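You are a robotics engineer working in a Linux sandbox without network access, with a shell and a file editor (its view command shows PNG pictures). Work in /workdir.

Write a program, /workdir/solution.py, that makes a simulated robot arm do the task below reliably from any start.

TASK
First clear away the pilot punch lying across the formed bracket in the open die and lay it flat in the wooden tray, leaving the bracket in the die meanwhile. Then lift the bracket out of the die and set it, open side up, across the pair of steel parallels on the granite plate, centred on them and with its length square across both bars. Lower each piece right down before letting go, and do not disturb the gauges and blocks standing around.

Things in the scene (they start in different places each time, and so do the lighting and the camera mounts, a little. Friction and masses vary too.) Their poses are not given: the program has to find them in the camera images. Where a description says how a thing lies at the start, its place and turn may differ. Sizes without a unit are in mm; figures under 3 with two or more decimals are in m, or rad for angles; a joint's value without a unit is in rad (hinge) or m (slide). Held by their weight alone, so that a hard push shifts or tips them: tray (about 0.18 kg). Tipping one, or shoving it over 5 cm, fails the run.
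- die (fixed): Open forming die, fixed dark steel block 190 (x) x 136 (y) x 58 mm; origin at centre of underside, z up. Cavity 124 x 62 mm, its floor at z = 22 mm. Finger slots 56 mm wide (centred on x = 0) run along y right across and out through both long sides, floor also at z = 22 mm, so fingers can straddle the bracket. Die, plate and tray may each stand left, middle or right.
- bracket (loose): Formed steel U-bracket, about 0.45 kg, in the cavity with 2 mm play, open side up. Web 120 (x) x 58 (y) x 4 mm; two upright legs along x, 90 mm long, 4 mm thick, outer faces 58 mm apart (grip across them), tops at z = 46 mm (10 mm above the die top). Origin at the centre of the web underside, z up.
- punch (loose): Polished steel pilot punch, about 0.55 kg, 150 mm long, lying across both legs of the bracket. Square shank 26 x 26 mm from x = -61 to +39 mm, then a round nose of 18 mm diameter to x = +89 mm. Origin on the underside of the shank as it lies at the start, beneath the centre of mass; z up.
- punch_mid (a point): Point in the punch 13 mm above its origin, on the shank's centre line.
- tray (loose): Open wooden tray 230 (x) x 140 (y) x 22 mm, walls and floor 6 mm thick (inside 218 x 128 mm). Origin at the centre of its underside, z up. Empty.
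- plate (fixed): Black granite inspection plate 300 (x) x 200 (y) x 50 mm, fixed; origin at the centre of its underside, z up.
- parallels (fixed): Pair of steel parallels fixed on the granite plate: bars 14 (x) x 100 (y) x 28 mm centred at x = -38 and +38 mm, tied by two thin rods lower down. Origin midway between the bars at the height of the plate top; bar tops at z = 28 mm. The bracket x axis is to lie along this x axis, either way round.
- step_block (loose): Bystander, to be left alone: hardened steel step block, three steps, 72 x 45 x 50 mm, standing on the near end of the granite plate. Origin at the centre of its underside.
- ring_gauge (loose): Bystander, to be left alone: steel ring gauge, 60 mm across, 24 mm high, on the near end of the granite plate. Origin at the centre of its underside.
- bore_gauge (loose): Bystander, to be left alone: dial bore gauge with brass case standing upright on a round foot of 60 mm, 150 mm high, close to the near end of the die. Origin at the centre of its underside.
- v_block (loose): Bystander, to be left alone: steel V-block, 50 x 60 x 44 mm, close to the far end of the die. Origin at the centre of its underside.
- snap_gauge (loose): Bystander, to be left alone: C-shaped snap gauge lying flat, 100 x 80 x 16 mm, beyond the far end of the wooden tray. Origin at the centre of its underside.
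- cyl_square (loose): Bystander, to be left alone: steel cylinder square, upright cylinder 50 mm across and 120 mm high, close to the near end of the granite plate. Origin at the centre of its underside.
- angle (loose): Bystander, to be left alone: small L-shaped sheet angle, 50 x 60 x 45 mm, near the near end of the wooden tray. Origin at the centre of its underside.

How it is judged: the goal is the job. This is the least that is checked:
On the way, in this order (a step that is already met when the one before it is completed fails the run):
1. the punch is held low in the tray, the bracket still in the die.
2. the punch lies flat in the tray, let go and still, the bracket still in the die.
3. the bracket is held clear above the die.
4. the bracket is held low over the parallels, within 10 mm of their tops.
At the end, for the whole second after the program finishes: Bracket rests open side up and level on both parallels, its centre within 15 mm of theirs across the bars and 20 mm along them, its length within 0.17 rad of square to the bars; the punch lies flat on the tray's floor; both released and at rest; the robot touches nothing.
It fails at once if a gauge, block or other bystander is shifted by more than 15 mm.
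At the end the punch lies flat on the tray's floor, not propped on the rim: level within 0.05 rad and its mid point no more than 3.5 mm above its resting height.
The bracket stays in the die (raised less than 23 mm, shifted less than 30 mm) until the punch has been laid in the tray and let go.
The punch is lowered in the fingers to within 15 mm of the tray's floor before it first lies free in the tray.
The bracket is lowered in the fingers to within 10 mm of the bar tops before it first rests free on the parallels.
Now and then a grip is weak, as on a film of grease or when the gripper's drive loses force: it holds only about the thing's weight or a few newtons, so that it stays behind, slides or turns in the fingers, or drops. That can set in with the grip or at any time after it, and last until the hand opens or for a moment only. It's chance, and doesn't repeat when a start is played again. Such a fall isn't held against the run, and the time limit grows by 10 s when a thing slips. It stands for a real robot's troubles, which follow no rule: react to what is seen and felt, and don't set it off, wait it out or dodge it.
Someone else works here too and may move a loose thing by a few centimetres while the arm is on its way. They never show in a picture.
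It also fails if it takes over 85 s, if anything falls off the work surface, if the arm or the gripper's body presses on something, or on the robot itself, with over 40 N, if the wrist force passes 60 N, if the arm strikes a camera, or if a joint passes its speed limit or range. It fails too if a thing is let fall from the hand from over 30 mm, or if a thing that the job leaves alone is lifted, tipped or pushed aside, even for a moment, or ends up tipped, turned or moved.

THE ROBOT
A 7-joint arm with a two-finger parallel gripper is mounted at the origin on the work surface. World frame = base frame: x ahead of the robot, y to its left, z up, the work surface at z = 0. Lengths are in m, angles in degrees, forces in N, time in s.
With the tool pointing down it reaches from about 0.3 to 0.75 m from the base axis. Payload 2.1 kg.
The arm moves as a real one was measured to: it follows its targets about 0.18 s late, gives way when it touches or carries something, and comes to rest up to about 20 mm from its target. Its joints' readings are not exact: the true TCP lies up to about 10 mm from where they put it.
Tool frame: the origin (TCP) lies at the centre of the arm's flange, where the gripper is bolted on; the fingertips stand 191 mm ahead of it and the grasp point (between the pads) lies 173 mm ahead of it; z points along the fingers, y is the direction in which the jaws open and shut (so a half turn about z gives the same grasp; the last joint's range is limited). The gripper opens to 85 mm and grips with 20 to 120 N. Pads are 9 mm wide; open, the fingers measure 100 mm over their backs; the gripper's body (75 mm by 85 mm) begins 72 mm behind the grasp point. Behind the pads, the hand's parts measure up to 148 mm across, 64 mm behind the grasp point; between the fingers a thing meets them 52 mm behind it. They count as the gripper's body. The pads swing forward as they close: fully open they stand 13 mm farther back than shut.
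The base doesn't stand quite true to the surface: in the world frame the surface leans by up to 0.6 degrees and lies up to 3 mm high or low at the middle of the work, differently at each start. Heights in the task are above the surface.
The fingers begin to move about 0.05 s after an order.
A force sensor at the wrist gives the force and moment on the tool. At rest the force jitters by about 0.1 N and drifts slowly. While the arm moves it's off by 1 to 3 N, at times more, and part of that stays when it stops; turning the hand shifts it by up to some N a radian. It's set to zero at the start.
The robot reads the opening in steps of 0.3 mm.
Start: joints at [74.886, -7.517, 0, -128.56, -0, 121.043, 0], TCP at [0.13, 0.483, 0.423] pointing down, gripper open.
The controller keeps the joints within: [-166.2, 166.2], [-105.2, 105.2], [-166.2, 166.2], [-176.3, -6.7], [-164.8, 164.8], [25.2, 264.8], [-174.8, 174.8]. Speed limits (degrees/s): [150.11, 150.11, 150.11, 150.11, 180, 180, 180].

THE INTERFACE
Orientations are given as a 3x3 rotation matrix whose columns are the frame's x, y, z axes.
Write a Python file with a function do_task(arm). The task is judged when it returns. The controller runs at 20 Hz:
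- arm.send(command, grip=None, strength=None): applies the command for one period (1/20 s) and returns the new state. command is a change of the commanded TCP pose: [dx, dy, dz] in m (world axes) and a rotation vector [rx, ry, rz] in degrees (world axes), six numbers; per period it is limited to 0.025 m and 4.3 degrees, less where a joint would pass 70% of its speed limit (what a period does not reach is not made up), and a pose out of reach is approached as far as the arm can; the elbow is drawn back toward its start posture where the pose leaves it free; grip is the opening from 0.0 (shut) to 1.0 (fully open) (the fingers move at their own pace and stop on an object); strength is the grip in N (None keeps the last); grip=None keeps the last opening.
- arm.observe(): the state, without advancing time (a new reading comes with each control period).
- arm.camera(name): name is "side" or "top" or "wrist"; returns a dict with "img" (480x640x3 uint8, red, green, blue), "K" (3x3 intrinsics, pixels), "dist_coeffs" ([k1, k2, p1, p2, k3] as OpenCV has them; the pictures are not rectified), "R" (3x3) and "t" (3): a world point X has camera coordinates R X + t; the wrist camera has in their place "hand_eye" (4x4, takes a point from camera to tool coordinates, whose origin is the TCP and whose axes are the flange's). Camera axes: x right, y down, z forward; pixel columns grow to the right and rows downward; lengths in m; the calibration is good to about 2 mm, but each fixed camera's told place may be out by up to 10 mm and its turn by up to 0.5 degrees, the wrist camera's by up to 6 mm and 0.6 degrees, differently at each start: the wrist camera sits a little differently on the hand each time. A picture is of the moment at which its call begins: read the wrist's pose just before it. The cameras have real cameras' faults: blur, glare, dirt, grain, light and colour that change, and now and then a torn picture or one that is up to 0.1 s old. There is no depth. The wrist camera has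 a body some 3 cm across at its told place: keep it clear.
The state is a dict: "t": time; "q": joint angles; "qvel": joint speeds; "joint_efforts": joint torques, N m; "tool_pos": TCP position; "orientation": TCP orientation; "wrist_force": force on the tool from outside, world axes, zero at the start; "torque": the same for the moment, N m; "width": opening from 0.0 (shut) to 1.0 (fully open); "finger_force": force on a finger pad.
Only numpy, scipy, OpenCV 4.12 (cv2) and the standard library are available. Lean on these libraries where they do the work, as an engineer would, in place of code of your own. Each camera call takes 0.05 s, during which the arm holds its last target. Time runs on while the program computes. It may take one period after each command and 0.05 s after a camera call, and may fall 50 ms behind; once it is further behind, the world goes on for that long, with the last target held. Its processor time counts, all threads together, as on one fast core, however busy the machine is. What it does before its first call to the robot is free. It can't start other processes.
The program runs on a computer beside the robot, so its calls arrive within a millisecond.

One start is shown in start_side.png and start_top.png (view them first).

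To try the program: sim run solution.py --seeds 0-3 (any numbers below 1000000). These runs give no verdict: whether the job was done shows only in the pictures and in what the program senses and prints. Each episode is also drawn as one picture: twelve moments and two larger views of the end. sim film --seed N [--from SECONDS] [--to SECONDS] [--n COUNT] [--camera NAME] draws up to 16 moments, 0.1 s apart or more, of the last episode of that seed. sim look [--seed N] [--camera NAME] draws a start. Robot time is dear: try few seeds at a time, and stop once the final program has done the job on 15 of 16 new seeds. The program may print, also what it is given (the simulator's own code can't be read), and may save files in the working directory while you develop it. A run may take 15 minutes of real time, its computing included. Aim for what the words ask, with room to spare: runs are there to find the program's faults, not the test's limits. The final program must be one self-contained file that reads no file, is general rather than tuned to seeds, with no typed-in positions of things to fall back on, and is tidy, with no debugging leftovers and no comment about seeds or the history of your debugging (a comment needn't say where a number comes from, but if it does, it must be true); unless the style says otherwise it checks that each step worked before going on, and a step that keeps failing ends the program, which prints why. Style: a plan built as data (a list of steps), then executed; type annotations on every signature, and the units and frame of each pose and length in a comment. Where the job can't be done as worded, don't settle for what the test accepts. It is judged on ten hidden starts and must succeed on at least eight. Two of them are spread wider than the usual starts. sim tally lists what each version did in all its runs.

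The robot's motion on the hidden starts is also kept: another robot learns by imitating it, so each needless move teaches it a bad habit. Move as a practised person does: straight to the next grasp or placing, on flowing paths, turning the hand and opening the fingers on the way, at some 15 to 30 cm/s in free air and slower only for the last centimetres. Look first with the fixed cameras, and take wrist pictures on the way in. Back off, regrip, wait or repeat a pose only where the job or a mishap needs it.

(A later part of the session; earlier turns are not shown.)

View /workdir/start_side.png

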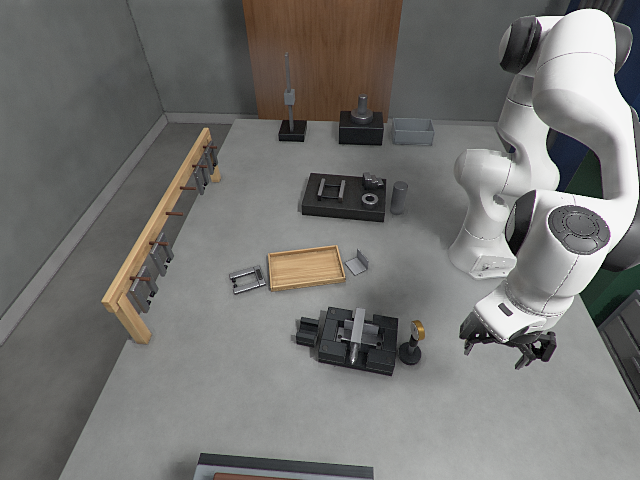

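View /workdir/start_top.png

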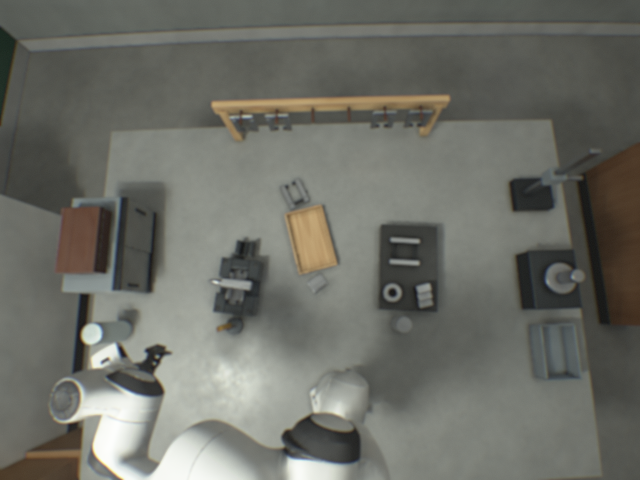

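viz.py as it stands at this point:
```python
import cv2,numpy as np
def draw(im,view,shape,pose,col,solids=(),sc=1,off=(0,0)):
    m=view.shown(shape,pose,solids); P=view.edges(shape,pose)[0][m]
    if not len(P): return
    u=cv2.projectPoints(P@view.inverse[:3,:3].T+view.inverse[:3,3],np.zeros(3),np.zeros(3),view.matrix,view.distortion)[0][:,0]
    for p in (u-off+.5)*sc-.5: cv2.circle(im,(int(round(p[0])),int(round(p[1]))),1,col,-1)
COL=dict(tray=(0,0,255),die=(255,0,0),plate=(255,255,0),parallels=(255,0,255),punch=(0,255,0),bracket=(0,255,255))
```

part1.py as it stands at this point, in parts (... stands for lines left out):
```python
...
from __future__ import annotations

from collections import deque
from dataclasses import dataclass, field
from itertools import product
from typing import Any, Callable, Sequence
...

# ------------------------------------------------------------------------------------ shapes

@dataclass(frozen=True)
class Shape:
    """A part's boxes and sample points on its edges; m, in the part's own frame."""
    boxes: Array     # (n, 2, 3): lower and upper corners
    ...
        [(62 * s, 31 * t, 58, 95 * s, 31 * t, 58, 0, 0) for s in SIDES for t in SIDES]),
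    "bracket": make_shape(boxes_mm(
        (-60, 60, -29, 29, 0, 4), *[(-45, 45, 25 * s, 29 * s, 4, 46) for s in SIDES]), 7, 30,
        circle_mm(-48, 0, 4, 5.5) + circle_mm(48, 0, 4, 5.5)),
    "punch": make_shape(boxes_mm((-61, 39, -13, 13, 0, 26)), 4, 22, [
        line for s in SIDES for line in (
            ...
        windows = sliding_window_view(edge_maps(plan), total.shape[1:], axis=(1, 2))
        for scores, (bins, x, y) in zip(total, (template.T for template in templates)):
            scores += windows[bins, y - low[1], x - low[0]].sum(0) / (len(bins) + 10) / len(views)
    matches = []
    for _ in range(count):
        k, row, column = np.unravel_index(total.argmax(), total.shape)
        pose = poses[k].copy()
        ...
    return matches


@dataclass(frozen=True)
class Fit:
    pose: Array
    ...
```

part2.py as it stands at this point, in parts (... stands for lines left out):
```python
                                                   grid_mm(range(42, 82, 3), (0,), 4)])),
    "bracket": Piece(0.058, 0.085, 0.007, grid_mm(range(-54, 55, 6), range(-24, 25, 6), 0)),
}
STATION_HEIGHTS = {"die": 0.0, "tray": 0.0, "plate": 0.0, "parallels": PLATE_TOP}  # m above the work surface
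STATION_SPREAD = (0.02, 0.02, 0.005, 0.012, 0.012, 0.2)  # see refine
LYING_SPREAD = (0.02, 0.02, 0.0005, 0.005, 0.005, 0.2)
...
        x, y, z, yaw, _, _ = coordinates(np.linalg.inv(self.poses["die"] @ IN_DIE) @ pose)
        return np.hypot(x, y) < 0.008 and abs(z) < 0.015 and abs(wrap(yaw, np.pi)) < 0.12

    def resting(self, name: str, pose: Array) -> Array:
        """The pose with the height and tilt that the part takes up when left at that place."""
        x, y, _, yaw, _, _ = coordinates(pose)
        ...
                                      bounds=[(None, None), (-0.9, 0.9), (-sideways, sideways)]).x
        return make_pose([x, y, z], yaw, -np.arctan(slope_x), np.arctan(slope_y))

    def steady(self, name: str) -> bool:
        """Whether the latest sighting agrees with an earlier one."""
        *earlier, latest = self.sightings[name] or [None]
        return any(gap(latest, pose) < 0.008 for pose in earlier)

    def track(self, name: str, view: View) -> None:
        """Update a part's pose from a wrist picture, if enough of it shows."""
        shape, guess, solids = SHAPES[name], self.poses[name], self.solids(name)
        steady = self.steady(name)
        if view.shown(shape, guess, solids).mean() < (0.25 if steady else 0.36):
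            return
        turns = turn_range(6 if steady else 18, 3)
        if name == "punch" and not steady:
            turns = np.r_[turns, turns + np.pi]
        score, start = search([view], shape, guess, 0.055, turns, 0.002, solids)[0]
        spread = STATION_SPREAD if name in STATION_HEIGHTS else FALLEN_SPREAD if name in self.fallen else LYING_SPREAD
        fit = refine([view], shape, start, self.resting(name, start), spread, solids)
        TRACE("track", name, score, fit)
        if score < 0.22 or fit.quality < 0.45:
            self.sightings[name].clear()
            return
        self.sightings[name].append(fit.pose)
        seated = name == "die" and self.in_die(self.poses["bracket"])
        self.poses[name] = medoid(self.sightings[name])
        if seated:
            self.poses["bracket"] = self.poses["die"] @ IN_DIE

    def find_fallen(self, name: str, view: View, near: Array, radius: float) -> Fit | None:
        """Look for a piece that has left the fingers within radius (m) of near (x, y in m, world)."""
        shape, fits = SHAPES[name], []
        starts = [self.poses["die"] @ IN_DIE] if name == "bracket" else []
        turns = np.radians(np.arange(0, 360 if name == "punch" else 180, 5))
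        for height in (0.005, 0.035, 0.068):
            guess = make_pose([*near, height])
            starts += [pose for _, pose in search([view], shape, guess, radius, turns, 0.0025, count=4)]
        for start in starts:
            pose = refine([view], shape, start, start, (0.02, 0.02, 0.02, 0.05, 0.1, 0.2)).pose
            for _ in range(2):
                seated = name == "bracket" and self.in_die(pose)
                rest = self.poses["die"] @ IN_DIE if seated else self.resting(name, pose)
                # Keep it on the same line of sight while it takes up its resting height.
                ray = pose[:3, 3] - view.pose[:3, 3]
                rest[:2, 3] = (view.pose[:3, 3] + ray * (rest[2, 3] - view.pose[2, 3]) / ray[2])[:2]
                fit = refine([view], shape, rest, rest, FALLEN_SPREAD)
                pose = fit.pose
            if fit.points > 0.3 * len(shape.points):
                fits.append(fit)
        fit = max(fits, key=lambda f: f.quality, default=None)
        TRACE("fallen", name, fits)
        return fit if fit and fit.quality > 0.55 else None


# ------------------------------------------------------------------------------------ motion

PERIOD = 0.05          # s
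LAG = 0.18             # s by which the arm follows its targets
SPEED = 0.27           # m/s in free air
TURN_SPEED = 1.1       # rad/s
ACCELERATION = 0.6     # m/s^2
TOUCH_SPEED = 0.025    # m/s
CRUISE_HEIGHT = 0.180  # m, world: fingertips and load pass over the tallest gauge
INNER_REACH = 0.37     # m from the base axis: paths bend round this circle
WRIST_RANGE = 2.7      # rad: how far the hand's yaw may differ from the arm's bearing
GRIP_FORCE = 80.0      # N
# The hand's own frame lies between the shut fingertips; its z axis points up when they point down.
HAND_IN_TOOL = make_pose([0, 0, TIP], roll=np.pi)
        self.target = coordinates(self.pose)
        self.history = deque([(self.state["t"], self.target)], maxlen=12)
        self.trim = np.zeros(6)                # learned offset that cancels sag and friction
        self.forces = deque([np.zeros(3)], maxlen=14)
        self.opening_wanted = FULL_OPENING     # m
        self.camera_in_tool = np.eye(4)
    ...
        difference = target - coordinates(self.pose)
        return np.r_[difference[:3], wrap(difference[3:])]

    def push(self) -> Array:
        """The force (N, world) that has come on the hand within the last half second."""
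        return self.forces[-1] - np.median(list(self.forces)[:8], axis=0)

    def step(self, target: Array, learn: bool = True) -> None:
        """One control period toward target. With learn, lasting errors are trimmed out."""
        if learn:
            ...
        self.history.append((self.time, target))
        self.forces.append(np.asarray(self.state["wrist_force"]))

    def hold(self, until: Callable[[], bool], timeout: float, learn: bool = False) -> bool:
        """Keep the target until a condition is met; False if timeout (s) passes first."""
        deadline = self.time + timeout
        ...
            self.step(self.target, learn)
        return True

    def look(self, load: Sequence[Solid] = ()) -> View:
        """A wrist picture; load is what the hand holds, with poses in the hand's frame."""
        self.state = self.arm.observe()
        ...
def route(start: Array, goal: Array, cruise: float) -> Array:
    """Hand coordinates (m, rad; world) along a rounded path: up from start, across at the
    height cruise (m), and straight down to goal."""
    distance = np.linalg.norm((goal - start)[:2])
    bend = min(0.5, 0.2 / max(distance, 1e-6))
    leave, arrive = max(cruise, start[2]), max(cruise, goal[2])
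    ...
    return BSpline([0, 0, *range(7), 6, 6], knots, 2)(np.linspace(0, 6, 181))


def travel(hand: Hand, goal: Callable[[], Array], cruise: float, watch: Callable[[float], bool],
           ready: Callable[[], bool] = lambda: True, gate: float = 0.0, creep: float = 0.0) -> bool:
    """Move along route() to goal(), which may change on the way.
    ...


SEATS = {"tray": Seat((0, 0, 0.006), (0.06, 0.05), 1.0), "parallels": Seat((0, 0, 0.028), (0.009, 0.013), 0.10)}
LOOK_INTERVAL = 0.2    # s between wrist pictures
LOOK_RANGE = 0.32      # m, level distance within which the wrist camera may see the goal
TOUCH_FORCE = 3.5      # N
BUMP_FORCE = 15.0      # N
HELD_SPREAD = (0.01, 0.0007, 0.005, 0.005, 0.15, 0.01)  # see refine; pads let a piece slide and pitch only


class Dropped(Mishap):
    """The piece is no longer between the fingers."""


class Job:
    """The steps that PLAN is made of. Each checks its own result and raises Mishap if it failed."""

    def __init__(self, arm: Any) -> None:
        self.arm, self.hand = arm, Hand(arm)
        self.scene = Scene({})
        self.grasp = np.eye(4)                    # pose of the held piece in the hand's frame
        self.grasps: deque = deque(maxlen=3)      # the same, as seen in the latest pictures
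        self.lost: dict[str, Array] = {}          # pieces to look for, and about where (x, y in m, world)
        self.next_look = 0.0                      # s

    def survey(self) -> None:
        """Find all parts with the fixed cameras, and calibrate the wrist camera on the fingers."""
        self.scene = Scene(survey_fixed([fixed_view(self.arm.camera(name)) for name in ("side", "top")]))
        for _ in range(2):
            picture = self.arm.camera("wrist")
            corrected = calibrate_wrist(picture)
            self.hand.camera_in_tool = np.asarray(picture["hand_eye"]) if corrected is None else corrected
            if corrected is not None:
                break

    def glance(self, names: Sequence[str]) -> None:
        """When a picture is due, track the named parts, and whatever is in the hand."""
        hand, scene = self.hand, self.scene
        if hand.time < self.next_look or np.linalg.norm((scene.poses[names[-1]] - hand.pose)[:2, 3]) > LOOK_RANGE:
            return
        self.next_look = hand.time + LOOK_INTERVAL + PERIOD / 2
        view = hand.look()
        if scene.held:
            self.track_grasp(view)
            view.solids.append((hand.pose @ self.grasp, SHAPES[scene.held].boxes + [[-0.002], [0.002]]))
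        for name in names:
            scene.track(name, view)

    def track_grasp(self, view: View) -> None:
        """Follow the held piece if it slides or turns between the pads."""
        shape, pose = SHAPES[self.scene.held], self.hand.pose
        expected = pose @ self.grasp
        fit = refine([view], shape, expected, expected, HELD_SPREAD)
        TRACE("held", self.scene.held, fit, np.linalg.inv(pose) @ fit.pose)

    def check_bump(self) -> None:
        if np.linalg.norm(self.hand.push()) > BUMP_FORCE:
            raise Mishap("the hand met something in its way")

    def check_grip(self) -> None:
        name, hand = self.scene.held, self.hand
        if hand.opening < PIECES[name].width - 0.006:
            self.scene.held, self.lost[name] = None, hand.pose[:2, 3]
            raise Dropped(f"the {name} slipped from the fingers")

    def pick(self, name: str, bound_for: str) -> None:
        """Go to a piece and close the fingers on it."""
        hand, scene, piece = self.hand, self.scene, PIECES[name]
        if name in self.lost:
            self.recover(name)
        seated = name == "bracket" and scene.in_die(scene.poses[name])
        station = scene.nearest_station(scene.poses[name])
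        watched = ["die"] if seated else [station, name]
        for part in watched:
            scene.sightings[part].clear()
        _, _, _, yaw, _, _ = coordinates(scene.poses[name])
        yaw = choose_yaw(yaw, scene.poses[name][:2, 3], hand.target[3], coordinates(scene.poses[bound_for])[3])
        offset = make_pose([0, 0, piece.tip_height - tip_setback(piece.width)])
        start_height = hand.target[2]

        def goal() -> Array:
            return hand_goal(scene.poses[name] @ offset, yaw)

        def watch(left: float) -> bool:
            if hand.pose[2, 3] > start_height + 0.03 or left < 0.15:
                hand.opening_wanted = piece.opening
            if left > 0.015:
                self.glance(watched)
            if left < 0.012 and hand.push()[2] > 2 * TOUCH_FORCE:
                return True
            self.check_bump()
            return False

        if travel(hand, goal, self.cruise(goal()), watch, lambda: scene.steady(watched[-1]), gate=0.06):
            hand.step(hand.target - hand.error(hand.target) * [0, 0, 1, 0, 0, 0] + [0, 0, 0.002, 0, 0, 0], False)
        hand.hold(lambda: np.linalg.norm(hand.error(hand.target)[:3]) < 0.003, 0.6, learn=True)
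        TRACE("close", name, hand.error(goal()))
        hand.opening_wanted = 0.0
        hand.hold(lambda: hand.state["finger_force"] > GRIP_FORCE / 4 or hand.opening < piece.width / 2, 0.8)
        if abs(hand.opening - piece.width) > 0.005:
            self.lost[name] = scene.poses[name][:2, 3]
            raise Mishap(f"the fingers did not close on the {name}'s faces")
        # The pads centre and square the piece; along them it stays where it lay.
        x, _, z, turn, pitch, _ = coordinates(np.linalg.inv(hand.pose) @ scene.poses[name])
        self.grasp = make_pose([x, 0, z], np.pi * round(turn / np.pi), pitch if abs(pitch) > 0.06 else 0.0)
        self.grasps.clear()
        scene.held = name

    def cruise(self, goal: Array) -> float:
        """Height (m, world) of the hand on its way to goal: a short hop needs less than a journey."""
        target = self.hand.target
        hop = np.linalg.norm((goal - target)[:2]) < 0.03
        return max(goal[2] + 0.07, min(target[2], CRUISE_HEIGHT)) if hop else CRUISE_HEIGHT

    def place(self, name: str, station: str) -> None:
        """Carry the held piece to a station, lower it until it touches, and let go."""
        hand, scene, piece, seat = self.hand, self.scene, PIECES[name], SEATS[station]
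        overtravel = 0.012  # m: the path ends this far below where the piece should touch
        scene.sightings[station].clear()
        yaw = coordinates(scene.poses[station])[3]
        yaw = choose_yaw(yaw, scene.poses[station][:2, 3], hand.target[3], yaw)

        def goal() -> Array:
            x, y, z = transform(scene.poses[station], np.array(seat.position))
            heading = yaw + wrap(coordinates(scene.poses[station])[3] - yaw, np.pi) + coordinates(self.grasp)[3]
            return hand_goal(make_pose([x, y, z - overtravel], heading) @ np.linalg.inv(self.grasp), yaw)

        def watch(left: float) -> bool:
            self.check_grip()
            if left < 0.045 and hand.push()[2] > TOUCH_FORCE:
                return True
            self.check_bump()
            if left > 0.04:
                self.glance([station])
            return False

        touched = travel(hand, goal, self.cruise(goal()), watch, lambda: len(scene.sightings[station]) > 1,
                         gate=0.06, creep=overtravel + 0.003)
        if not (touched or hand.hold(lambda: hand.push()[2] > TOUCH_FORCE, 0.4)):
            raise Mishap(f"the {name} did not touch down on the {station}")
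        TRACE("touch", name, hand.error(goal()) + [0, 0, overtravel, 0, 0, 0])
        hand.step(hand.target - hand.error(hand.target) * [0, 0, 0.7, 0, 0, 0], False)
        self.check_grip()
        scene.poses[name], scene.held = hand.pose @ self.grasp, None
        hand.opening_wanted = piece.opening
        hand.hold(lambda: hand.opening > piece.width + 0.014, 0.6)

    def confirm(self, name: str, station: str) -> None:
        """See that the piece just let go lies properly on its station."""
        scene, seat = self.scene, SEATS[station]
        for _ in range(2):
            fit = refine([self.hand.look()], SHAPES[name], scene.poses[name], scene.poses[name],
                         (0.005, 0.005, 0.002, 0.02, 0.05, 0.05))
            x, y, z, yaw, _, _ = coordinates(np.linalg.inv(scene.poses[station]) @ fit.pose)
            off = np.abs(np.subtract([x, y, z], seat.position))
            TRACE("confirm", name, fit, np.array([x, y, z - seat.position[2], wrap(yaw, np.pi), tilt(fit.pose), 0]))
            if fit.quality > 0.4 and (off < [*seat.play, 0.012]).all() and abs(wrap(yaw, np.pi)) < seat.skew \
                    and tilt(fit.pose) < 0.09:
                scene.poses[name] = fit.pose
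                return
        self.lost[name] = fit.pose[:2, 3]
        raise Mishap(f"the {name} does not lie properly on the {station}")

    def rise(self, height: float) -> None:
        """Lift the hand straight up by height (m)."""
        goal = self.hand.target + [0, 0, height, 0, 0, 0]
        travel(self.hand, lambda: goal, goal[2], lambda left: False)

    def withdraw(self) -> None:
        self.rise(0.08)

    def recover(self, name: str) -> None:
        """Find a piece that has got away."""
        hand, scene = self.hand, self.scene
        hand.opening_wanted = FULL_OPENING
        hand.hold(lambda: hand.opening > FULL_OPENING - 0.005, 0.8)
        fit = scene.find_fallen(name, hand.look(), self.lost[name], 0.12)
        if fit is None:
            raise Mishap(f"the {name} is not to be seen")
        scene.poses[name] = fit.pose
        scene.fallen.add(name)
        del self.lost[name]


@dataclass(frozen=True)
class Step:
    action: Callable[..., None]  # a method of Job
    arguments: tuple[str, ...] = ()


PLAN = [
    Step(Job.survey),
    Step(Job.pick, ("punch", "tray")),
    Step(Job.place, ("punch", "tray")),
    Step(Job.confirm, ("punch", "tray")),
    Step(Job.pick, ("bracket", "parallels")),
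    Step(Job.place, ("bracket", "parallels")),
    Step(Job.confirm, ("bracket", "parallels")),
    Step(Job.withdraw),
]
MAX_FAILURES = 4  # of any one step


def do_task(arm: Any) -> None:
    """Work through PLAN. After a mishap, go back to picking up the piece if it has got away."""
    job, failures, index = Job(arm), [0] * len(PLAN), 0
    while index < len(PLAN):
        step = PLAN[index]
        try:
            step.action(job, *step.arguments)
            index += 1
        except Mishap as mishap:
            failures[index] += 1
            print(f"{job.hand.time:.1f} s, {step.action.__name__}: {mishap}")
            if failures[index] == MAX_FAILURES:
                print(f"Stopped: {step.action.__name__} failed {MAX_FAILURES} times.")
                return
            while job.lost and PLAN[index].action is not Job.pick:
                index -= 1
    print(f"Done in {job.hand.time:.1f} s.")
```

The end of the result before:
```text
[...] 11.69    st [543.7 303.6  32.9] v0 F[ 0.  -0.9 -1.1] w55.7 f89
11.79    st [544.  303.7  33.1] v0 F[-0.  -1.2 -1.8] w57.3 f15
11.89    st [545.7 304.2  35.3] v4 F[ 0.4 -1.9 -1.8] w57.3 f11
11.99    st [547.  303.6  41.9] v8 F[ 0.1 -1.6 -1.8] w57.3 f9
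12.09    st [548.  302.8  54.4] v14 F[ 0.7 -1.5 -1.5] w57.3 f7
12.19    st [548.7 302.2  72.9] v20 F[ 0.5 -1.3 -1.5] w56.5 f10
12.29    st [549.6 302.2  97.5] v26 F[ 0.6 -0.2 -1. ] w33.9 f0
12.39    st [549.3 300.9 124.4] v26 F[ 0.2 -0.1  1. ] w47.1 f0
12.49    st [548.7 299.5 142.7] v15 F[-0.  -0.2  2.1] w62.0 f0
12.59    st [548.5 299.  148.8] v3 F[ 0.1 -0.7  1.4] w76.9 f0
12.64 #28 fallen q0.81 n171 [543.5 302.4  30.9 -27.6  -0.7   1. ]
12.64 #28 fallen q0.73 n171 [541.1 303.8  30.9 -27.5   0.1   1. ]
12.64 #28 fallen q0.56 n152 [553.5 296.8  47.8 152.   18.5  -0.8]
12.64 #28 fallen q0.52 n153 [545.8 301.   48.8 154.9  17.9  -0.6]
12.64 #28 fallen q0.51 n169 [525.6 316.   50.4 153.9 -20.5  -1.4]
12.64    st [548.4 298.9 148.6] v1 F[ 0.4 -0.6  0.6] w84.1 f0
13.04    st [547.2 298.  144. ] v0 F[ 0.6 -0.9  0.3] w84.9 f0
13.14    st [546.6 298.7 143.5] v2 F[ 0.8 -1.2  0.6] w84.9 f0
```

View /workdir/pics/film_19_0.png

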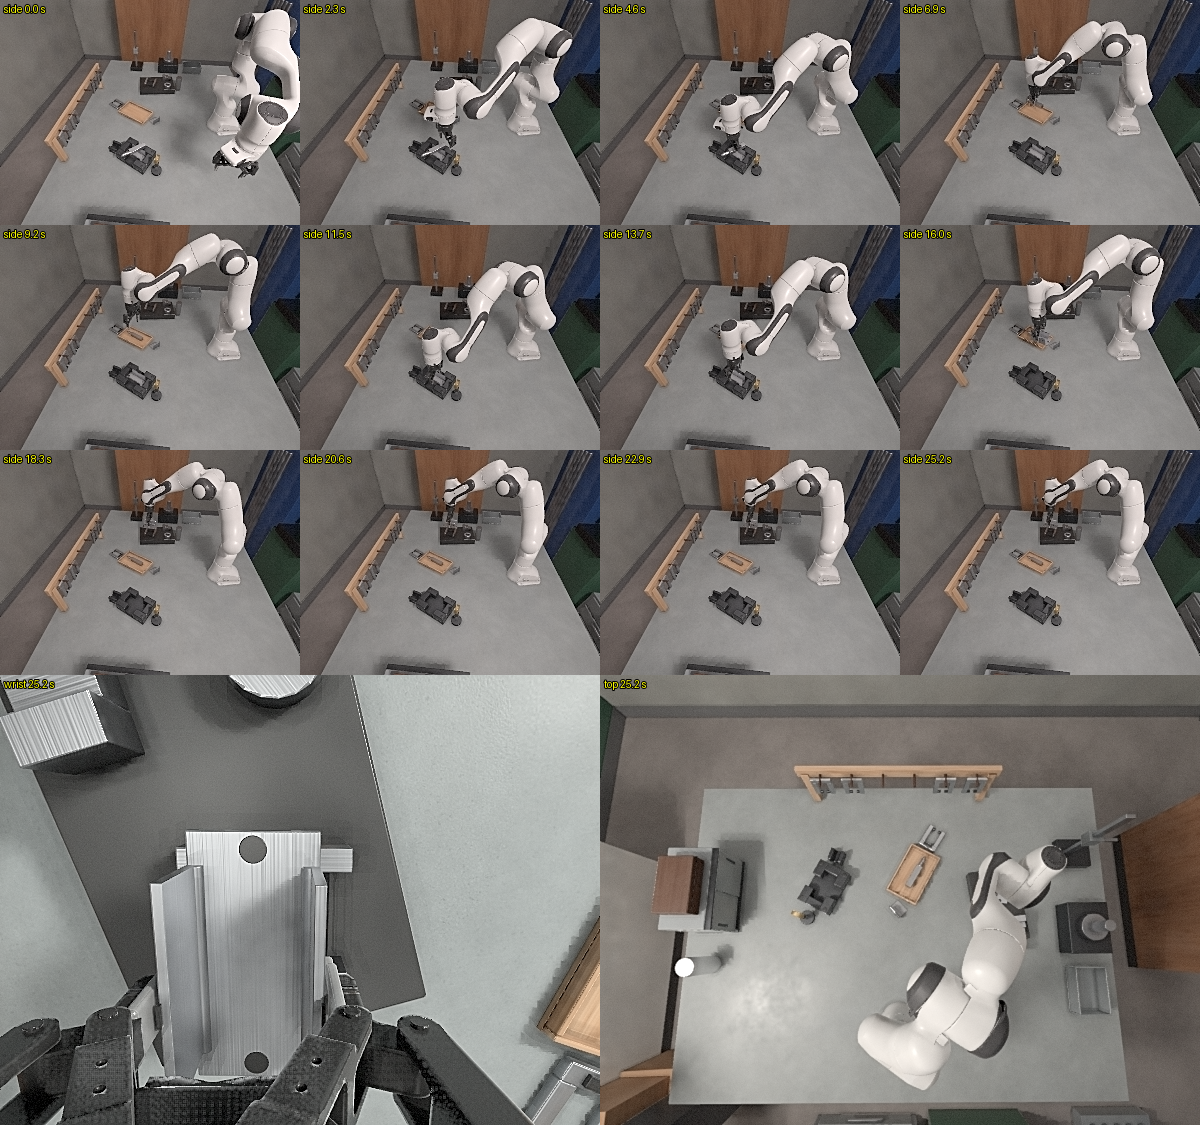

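```bash
cd /workdir; cat > pics.py <<'E'
import pickle,sys,cv2,numpy as np
from part1 import *
from viz import *
L,ST,P=pickle.load(open(sys.argv[1],'rb'))
h=[calibrate_wrist(p) for n,s,p in P if n=='wrist'][0] if 0 else calibrate_wrist(next(p for n,s,p in P if n=='wrist'))
ims=[]
for i in map(int,sys.argv[2].split(',')):
    n,s,p=P[i];T=np.eye(4);T[:3,:3]=s['orientation'];T[:3,3]=s['tool_pos']
    im=p['img'].copy()
    if n=='wrist':
      v=View(p,T@(p['hand_eye'] if h is None else h),[(T,hand_boxes(s['width']*.085))])
      for t,ip,k,nm,*a in L:
        if ip!=i: continue
        f=a[1] if k=='track' else a[0] if k in('held','confirm') else max(a[0],key=lambda f:f['quality']) if k=='fallen' and a[0] else None
        if f: draw(im,v,SHAPES[nm],f['pose'],COL[nm])
    cv2.putText(im,f"#{i} {s['t']:.2f}",(5,20),0,.7,(255,255,0),2);ims.append(im)
while len(ims)%3: ims.append(ims[0]*0)
cv2.imwrite('m0.png',np.vstack([np.hstack(ims[i:i+3]) for i in range(0,len(ims),3)])[...,::-1])
E
python3 pics.py runs/r21805761.pkl 6,16,20,34,35,36,37,38,39
```

View /workdir/m0.png

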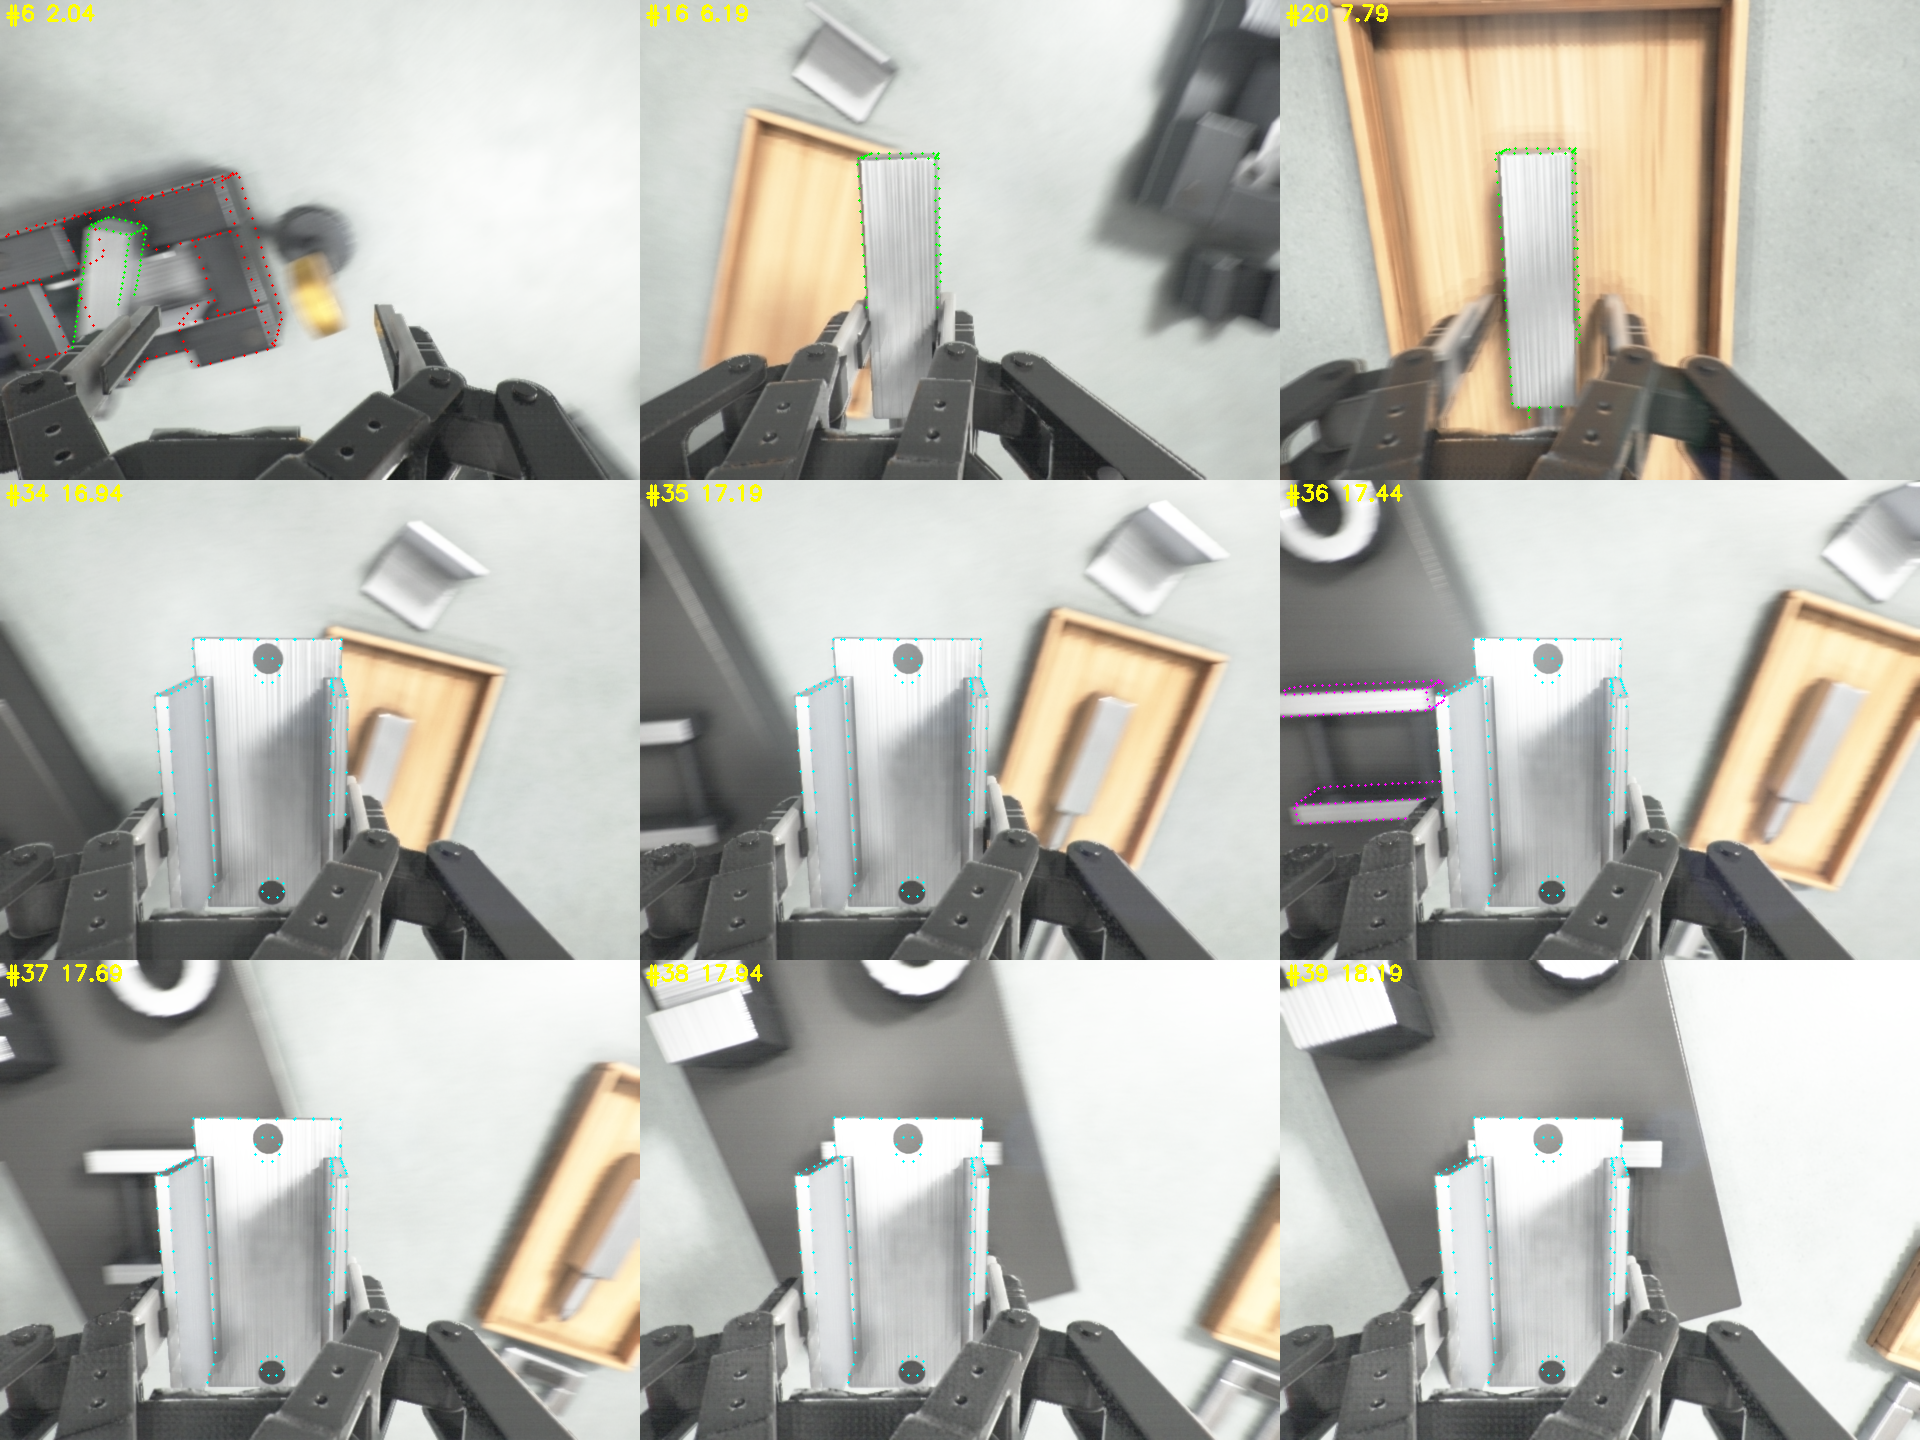

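```bash
cd /workdir; python3 - <<'E'
def sub(s,a,b,new):
    i=s.index(a); j=s.index(b,i); return s[:i]+new+s[j:]
s=open('part1.py').read()
s=s.replace("circle_mm(-48, 0, 4, 5.5) + circle_mm(48, 0, 4, 5.5)","circle_mm(-52, 0, 4, 6) + circle_mm(52, 0, 4, 6)")
s=s.replace('''    matches = []
    for _ in range(count):''','''    remoteness = np.linspace(-1, 1, 2 * steps + 1) ** 2
    total -= 0.03 * (remoteness + remoteness[:, None])  # where the picture can't tell, stay near the guess
    matches = []
    for _ in range(count):''')
s=s.replace("from dataclasses import dataclass, field","from dataclasses import dataclass")
open('part1.py','w').write(s)

s=open('part2.py').read()
s=sub(s,"    def steady(self","    def find_fallen",'''    def steady(self, name: str) -> bool:
        """Whether the latest sighting agrees with an earlier one."""
        *earlier, latest = self.sightings[name] or [None]
        return any(gap(latest, pose) < (0.014 if name == "tray" else 0.008) for pose in earlier)

    def record(self, name: str, sighting: Array) -> None:
        self.sightings[name].append(sighting)
        agreed = medoid(self.sightings[name])
        self.poses[name] = sighting if gap(sighting, agreed) < 0.004 else agreed

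    def sight(self, name: str, shape: Shape, view: View, solids: Sequence[Solid], turns: Array,
              radius: float) -> Fit | None:
        """Fit a shape within radius (m) and turns (rad) of the named part, if enough of it shows."""
        guess = self.poses[name]
        if view.shown(shape, guess, solids).mean() < 0.25:
            return None
        score, start = search([view], shape, guess, radius, turns, 0.002, solids)[0]
        spread = STATION_SPREAD if name in STATION_HEIGHTS else FALLEN_SPREAD if name in self.fallen else LYING_SPREAD
        fit = refine([view], shape, start, self.resting(name, start), spread, solids)
        TRACE("track", name, score, fit)
        if score < 0.22 or fit.quality < 0.3:
            self.sightings[name].clear()
            return None
        return fit

    def track(self, name: str, view: View) -> None:
        """Update a part's pose from a wrist picture."""
        if name == "parallels":
            self.track_parallels(view)
            return
        steady = self.steady(name)
        turns = turn_range(6 if steady else 15, 3)
        if name == "punch" and not steady:
            turns = np.r_[turns, turns + np.pi]
        seated = name == "die" and self.in_die(self.poses["bracket"])
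        fit = self.sight(name, SHAPES[name], view, self.solids(name), turns, 0.04 if name == "die" else 0.07)
        if fit:
            self.record(name, fit.pose)
        if seated:
            self.poses["bracket"] = self.poses["die"] @ IN_DIE

    def track_parallels(self, view: View) -> None:
        """The bracket hides most of the bars, so follow them together with the plate they are fixed to."""
        plate, bars = SHAPES["plate"], SHAPES["parallels"]
        mount, top = np.linalg.inv(self.poses["plate"]) @ self.poses["parallels"], bars.points[:, 2] >= bars.level
        points = np.vstack([plate.points, transform(mount, bars.points[top])])
        both = Shape(plate.boxes, points, np.vstack([plate.tangents, bars.tangents[top] @ mount[:3, :3].T]),
                     np.zeros(len(points)), plate.level)
        covers = [] if self.held == "bracket" else [(self.poses["bracket"], SHAPES["bracket"].boxes)]
        whole = self.sight("plate", both, view, covers, turn_range(3, 1.5), 0.035)
        if whole is None:
            return
        expected = whole.pose @ mount
        _, start = search([view], bars, expected, 0.008, turn_range(4, 2), 0.0015, covers)[0]
        fit = refine([view], bars, start, expected, (0.003, 0.003, 0.001, 0.003, 0.003, 0.03), covers)
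        TRACE("track", "parallels", 0, fit)
        if fit.points >= 40 and fit.quality > 0.5:
            mount = np.linalg.inv(whole.pose) @ fit.pose
        self.record("parallels", fit.pose if fit.quality > 0.5 else expected)
        self.poses["plate"] = self.poses["parallels"] @ np.linalg.inv(mount)

''')
s=s.replace('''CRUISE_HEIGHT = 0.180  # m, world: fingertips and load pass over the tallest gauge
INNER_REACH = 0.37 ''','''CRUISE_HEIGHT = 0.185  # m above the work surface: fingertips and load pass over the tallest gauge
INNER_REACH = 0.38 ''').replace("GRIP_FORCE = 80.0","GRIP_FORCE = 60.0")
s=s.replace("deque([np.zeros(3)], maxlen=14)","deque([np.zeros(3)] * 20, maxlen=20)  # N, world: the last second's wrist forces")
s=sub(s,"    def push(self)","    def step(self",'''    def usual_force(self) -> Array:
        """The wrist force (N, world) that has prevailed over the last second."""
        return np.median(self.forces, axis=0)

    def push(self, reference: Array) -> Array:
        """The wrist force beyond reference (N, world) that has lasted for two readings."""
        return min((self.forces[-1] - reference, self.forces[-2] - reference), key=np.linalg.norm)

''')
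s=s.replace('''    def hold(self,''','''    def yield_to_contact(self) -> None:
        """Give up the part of the last target that the hand has not reached."""
        self.step(self.target - np.r_[self.error(self.target)[:3], 0, 0, 0], learn=False)

    def hold(self,''')
s=sub(s,"    def look(self","def route",'''    def look(self) -> View:
        """Take a wrist picture."""
        self.state = self.arm.observe()
        return View(self.arm.camera("wrist"), self.tool @ self.camera_in_tool, [(self.tool, hand_boxes(self.opening))])


''')
s=sub(s,"    distance = np.linalg.norm((goal - start)","def travel",'''    bend = min(0.4, 0.2 / max(np.linalg.norm((goal - start)[:2]), 1e-6))
    leave, arrive = max(cruise, start[2]), max(cruise, goal[2])
    progress = np.array([0, 0, 0, bend, 0.5, 1 - bend, 1, 1, 1])
    knots = start + progress[:, None] * (goal - start)
    knots[:, 2] = leave + progress * (arrive - leave)
    knots[[0, 1, -2, -1], 2] = start[2], 0.9 * start[2] + 0.1 * leave, 0.9 * goal[2] + 0.1 * arrive, goal[2]
    inner = min(INNER_REACH, np.hypot(*start[:2]), np.hypot(*goal[:2]))
    knots[:, :2] *= np.maximum(1.0, inner / np.linalg.norm(knots[:, :2], axis=1, keepdims=True))
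    return BSpline([0, 0, *range(8), 7, 7], knots, 2)(np.linspace(0, 7, 211))


''')
s=s[:s.index("LOOK_INTERVAL =")]+'''LOOK_INTERVAL = 0.2    # s between wrist pictures
LOOK_RANGE = 0.30      # m, level distance within which the wrist camera may see the goal
TOUCH_FORCE = 3.0      # N: a piece has come down where it was expected to
FIRM_FORCE = 8.0       # N: a piece or a fingertip has come down earlier than expected
BUMP_FORCE = 15.0      # N: the hand has run into something
OVERTRAVEL = 0.012     # m: a lowering path ends this far below where the piece should touch
HELD_SPREAD = (0.01, 0.0007, 0.005, 0.005, 0.15, 0.01)  # see refine; pads let a piece slide and pitch only
RELEASED_SPREAD = (0.005, 0.005, 0.002, 0.02, 0.05, 0.05)


class Job:
    """The steps that PLAN is made of. Each checks its own result and raises Mishap if it failed."""

    def __init__(self, arm: Any) -> None:
        self.arm, self.hand, self.scene = arm, Hand(arm), Scene({})
        self.grasp = np.eye(4)                 # pose of the held piece in the hand's frame
        self.grasps: deque = deque(maxlen=3)   # the same, as seen in the latest pictures
        self.lost: dict[str, Array] = {}       # pieces that got away, and about where (x, y in m, world)
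        self.next_look = 0.0                   # s

    def survey(self) -> None:
        """Find all parts with the fixed cameras, and calibrate the wrist camera on the fingers."""
        self.scene = Scene(survey_fixed([fixed_view(self.arm.camera(name)) for name in ("side", "top")]))
        for _ in range(2):
            picture = self.arm.camera("wrist")
            corrected = calibrate_wrist(picture)
            self.hand.camera_in_tool = np.asarray(picture["hand_eye"]) if corrected is None else corrected
            if corrected is not None:
                break

    def reach(self, name: str, bound_for: str) -> None:
        """Bring the open fingers down either side of a piece, correcting by wrist pictures on the way."""
        hand, scene, piece = self.hand, self.scene, PIECES[name]
        if name in self.lost:
            self.find_again(name)
        seated = name == "bracket" and scene.in_die(scene.poses[name])
        watched = ["die"] if seated else [scene.nearest_station(scene.poses[name]), name]
        for part in watched:
            scene.sightings[part].clear()
        yaw = choose_yaw(coordinates(scene.poses[name])[3], scene.poses[name][:2, 3],
                         hand.target[3], coordinates(scene.poses[bound_for])[3])
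        offset = make_pose([0, 0, piece.tip_height - tip_setback(piece.width)])
        clear_height = hand.target[2] + 0.1

        def goal() -> Array:
            return hand_goal(scene.poses[name] @ offset, yaw)

        def watch(left: float) -> bool:
            if hand.pose[2, 3] > clear_height or left < 0.2:
                hand.opening_wanted = piece.opening
            if left < 0.012 and hand.push(hand.usual_force())[2] > FIRM_FORCE:
                return True
            self.check_bump()
            if left > 0.02:
                self.glance(watched)
            return False

        try:
            if travel(hand, goal, self.cruise(goal()), watch, lambda: scene.steady(watched[-1]), gate=0.055):
                hand.yield_to_contact()
                hand.step(hand.target + [0, 0, 0.003, 0, 0, 0], learn=False)
        except Mishap:
            self.lost[name] = scene.poses[name][:2, 3]
            raise
        hand.hold(lambda: np.linalg.norm(hand.error(hand.target)[:3]) < 0.003, 0.5, learn=True)
        TRACE("close", name, hand.error(goal()))

    def grip(self, name: str) -> None:
        """Close the fingers, and feel that they bear firmly on the piece's two faces."""
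        hand, scene, piece = self.hand, self.scene, PIECES[name]
        hand.opening_wanted = 0.0
        hand.hold(lambda: hand.opening < piece.width + 0.001, 0.6)
        firm = hand.hold(lambda: hand.state["finger_force"] > 0.7 * GRIP_FORCE, 0.25)
        if not -0.007 < hand.opening - piece.width < 0.003:
            self.lost[name] = scene.poses[name][:2, 3]
            raise Mishap(f"the fingers did not close on the {name}'s faces")
        if not firm:
            self.let_go(name)
            raise Mishap(f"the grip on the {name} is weak")
        # The pads centre and square the piece; along them it stays where it lay.
        x, _, z, turn, pitch, _ = coordinates(np.linalg.inv(hand.pose) @ scene.poses[name])
        self.grasp = make_pose([x, 0, z], np.pi * round(turn / np.pi), pitch if abs(pitch) > 0.06 else 0.0)
        self.grasps.clear()
        scene.held = name

    def carry(self, name: str, station: str) -> None:
        """Lift the held piece, take it to a station and lower it until it is felt to touch."""
        hand, scene, seat = self.hand, self.scene, SEATS[station]
        origin, hanging = hand.target, hand.usual_force()
        scene.sightings[station].clear()
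        yaw = coordinates(scene.poses[station])[3]
        yaw = choose_yaw(yaw, scene.poses[station][:2, 3], origin[3], yaw)

        def goal() -> Array:
            x, y, z = transform(scene.poses[station], np.array(seat.position))
            heading = yaw + wrap(coordinates(scene.poses[station])[3] - yaw, np.pi) + coordinates(self.grasp)[3]
            return hand_goal(make_pose([x, y, z - OVERTRAVEL], heading) @ np.linalg.inv(self.grasp), yaw)

        def touching() -> bool:
            early = hand.pose[2, 3] - goal()[2] > OVERTRAVEL + 0.006
            return hand.push(hanging)[2] > (FIRM_FORCE if early else TOUCH_FORCE)

        def watch(left: float) -> bool:
            nonlocal hanging
            self.check_held(name, origin)
            if left > 0.045:
                hanging = hand.usual_force()
                self.glance([station])
            elif touching():
                return True
            self.check_bump()
            return False

        if not (travel(hand, goal, self.cruise(goal()), watch, lambda: scene.steady(station),
                       gate=0.06, creep=OVERTRAVEL + 0.003) or hand.hold(touching, 0.4)):
            raise Mishap(f"the {name} did not touch down on the {station}")
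        TRACE("touch", name, hand.error(goal()) + [0, 0, OVERTRAVEL, 0, 0, 0])
        hand.yield_to_contact()
        self.check_held(name, origin)

    def release(self, name: str, station: str) -> None:
        """Let go, and see that the piece lies properly on its station."""
        hand, scene = self.hand, self.scene
        scene.poses[name] = hand.pose @ self.grasp
        self.let_go(name)
        view = hand.look()
        scene.track(station, view)
        fit = refine([view], SHAPES[name], scene.poses[name], scene.poses[name], RELEASED_SPREAD)
        TRACE("confirm", name, fit, coordinates(np.linalg.inv(scene.poses[station]) @ fit.pose))
        if fit.quality < 0.45 or not scene.seated(fit.pose, station):
            self.lost[name] = scene.poses[name][:2, 3]
            self.withdraw()
            self.find_again(name)
            if not scene.seated(scene.poses[name], station):
                self.lost[name] = scene.poses[name][:2, 3]
                raise Mishap(f"the {name} does not lie properly on the {station}")

    def withdraw(self) -> None:
        """Lift the hand straight up, clear of the piece."""
        self.move_to(self.hand.target + [0, 0, 0.08, 0, 0, 0])

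    def move_to(self, goal: Array) -> None:
        """Go to hand coordinates (m, rad; world) in free air."""
        travel(self.hand, lambda: goal, goal[2], lambda left: False)

    def cruise(self, goal: Array) -> float:
        """Height (m, world) of the hand on its way to goal; a hop on the spot need not clear the gauges."""
        target, high = self.hand.target, self.scene.poses["die"][2, 3] + CRUISE_HEIGHT
        return max(goal[2] + 0.07, min(target[2], high)) if np.linalg.norm((goal - target)[:2]) < 0.04 else high

    def let_go(self, name: str) -> None:
        hand, piece = self.hand, PIECES[name]
        hand.opening_wanted, self.scene.held = piece.opening, None
        if not hand.hold(lambda: hand.opening > piece.width + 0.010, 0.8):
            raise Mishap("the fingers do not open")

    def glance(self, names: Sequence[str]) -> None:
        """When a picture is due, track the named parts, and whatever is in the hand."""
        hand, scene = self.hand, self.scene
        if hand.time < self.next_look or np.linalg.norm((scene.poses[names[-1]] - hand.pose)[:2, 3]) > LOOK_RANGE:
            return
        self.next_look = hand.time + LOOK_INTERVAL - PERIOD / 2
        view = hand.look()
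        if scene.held:
            self.track_grasp(SHAPES[scene.held], view)
            view.solids.append((hand.pose @ self.grasp, SHAPES[scene.held].boxes + [[-0.002], [0.002]]))
        for name in names:
            scene.track(name, view)

    def track_grasp(self, shape: Shape, view: View) -> None:
        """Follow the held piece if it slides or turns between the pads."""
        hand_pose = self.hand.pose
        expected = hand_pose @ self.grasp
        fit = refine([view], shape, expected, expected, HELD_SPREAD)
        if fit.quality < 0.5:
            starts = [expected @ make_pose([0, 0, z], pitch=a) for z in (0, -0.012) for a in turn_range(24, 12)]
            starts = sorted((search([view], shape, start, 0.008, [0.0], 0.001)[0] for start in starts), key=lambda m: -m[0])
            fit = max((refine([view], shape, start, expected, HELD_SPREAD) for _, start in starts[:3]),
                      key=lambda f: f.quality)
        TRACE("held", self.scene.held, fit, np.linalg.inv(hand_pose) @ fit.pose)
        self.grasps.append(np.linalg.inv(hand_pose) @ fit.pose if fit.quality > 0.55 else self.grasp)
        if len(self.grasps) == 3 and all(gap(seen, self.grasp) > 0.007 for seen in self.grasps):
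            self.grasp = medoid(self.grasps)

    def check_bump(self) -> None:
        if np.linalg.norm(self.hand.push(self.hand.usual_force())) > BUMP_FORCE:
            self.hand.yield_to_contact()
            raise Mishap("the hand met something in its way")

    def check_held(self, name: str, origin: Array) -> None:
        """Notice a lost piece. If the grip slackens just above origin (hand coordinates where the
        piece was taken), put the piece back so that it can be gripped afresh."""
        hand = self.hand
        if hand.opening < PIECES[name].width - 0.009:
            self.scene.held, self.lost[name] = None, hand.pose[:2, 3]
            raise Mishap(f"the {name} slipped from the fingers")
        if hand.state["finger_force"] < 0.4 * GRIP_FORCE and np.linalg.norm((hand.target - origin)[:3]) < 0.025:
            self.move_to(origin)
            hand.hold(lambda: abs(hand.error(origin)[2]) < 0.003, 0.5, learn=True)
            self.let_go(name)
            raise Mishap(f"the grip on the {name} slackened")

    def find_again(self, name: str) -> None:
        """Look for a piece that has got away: from where the hand is, then from higher up."""
        hand, scene, near = self.hand, self.scene, self.lost[name]
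        hand.opening_wanted = FULL_OPENING
        for height in (None, 0.21, 0.30):
            if height:
                # The camera sees best behind the fingers, so stand a little beyond the spot.
                yaw = hand.target[3]
                self.move_to(np.r_[near + 0.2 * height * np.array([np.cos(yaw), np.sin(yaw)]), height, yaw, 0, 0])
            hand.hold(lambda: hand.opening > FULL_OPENING - 0.01 and np.abs(hand.state["qvel"]).max() < 3.0, 1.0)
            fit = scene.find_fallen(name, hand.look(), near, 0.6 * (height or 0.2))
            if fit:
                scene.poses[name] = fit.pose
                scene.fallen.add(name)
                del self.lost[name]
                return
        raise Mishap(f"the {name} is not to be seen lying the right way up")


# -------------------------------------------------------------------------------------- plan

@dataclass(frozen=True)
class Step:
    action: Callable[..., None]      # a method of Job
    arguments: tuple[str, ...] = ()


PLAN = [
    Step(Job.survey),
    Step(Job.reach, ("punch", "tray")),
    Step(Job.grip, ("punch",)),
    Step(Job.carry, ("punch", "tray")),
    Step(Job.release, ("punch", "tray")),
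    Step(Job.reach, ("bracket", "parallels")),
    Step(Job.grip, ("bracket",)),
    Step(Job.carry, ("bracket", "parallels")),
    Step(Job.release, ("bracket", "parallels")),
    Step(Job.withdraw),
]
MAX_FAILURES = 4  # of any one step


def resume_at(job: Job, failed: int) -> int:
    """The index in PLAN at which to go on after the step at index failed went wrong."""
    action = PLAN[failed].action
    if job.lost:
        action = Job.reach
    elif action is Job.carry and job.scene.held is None:
        action = Job.grip
    return max(index for index in range(failed + 1) if PLAN[index].action is action)


def do_task(arm: Any) -> None:
    """Work through PLAN; a step that keeps failing ends the job."""
    job, failures, index = Job(arm), [0] * len(PLAN), 0
    while index < len(PLAN):
        step = PLAN[index]
        try:
            step.action(job, *step.arguments)
            index += 1
        except Mishap as mishap:
            failures[index] += 1
            print(f"At {job.hand.time:.1f} s, {step.action.__name__}: {mishap}.")
            if failures[index] == MAX_FAILURES:
                print(f"Stopped: {step.action.__name__} failed {MAX_FAILURES} times, last because {mishap}.")
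                return
            index = resume_at(job, index)
    print(f"Done in {job.hand.time:.1f} s.")
'''
i=s.index("@dataclass(frozen=True)\nclass Seat"); j=s.index("LOOK_INTERVAL =")
seat=s[i:j]; s=s[:i]+s[j:]
s=s.replace("STATION_HEIGHTS = {","\n\n"+seat+"STATION_HEIGHTS = {",1)
s=s.replace('''    def resting(self''','''    def seated(self, pose: Array, station: str) -> bool:
        """Whether a piece at this pose lies as it should on the station."""
        seat = SEATS[station]
        x, y, z, yaw, _, _ = coordinates(np.linalg.inv(self.poses[station]) @ pose)
        centred = (np.abs(np.subtract([x, y, z], seat.position)) < [*seat.play, 0.012]).all()
        return centred and abs(wrap(yaw, np.pi)) < seat.skew and tilt(pose) < 0.08

    def resting(self''')
open('part2.py','w').write(s)
E
cat part1.py part2.py devtail.py > dev.py; sim run dev.py --seeds 0-2
```

```text
seed 0: ran (18.81 s, 0.11 s of it while the program computed)
  peaks (forces smoothed over 0.04 s; joint_speed as a share of its limit): {'wrist_N': 7.22, 'joint_speed': 0.27}
  printed:
    Done in 17.5 s.
    /workdir/runs/r21834480.pkl
seed 1: ran (25.39 s, 0.54 s of it while the program computed)
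  peaks (forces smoothed over 0.04 s; joint_speed as a share of its limit): {'wrist_N': 16.28, 'joint_speed': 0.29}
  printed:
    At 5.4 s, reach: the hand met something in its way.
    Done in 24.1 s.
    /workdir/runs/r21835563.pkl
seed 2: ran (19.12 s, 0.07 s of it while the program computed)
  peaks (forces smoothed over 0.04 s; joint_speed as a share of its limit): {'wrist_N': 7.49, 'joint_speed': 0.42}
  printed:
    Done in 17.8 s.
    /workdir/runs/r21834686.pkl
seed 0 drawn, picture: /workdir/pics/film_22_0.png
seed 1 drawn, picture: /workdir/pics/film_22_1.png
seed 2 drawn, picture: /workdir/pics/film_22_2.png
3 run
```

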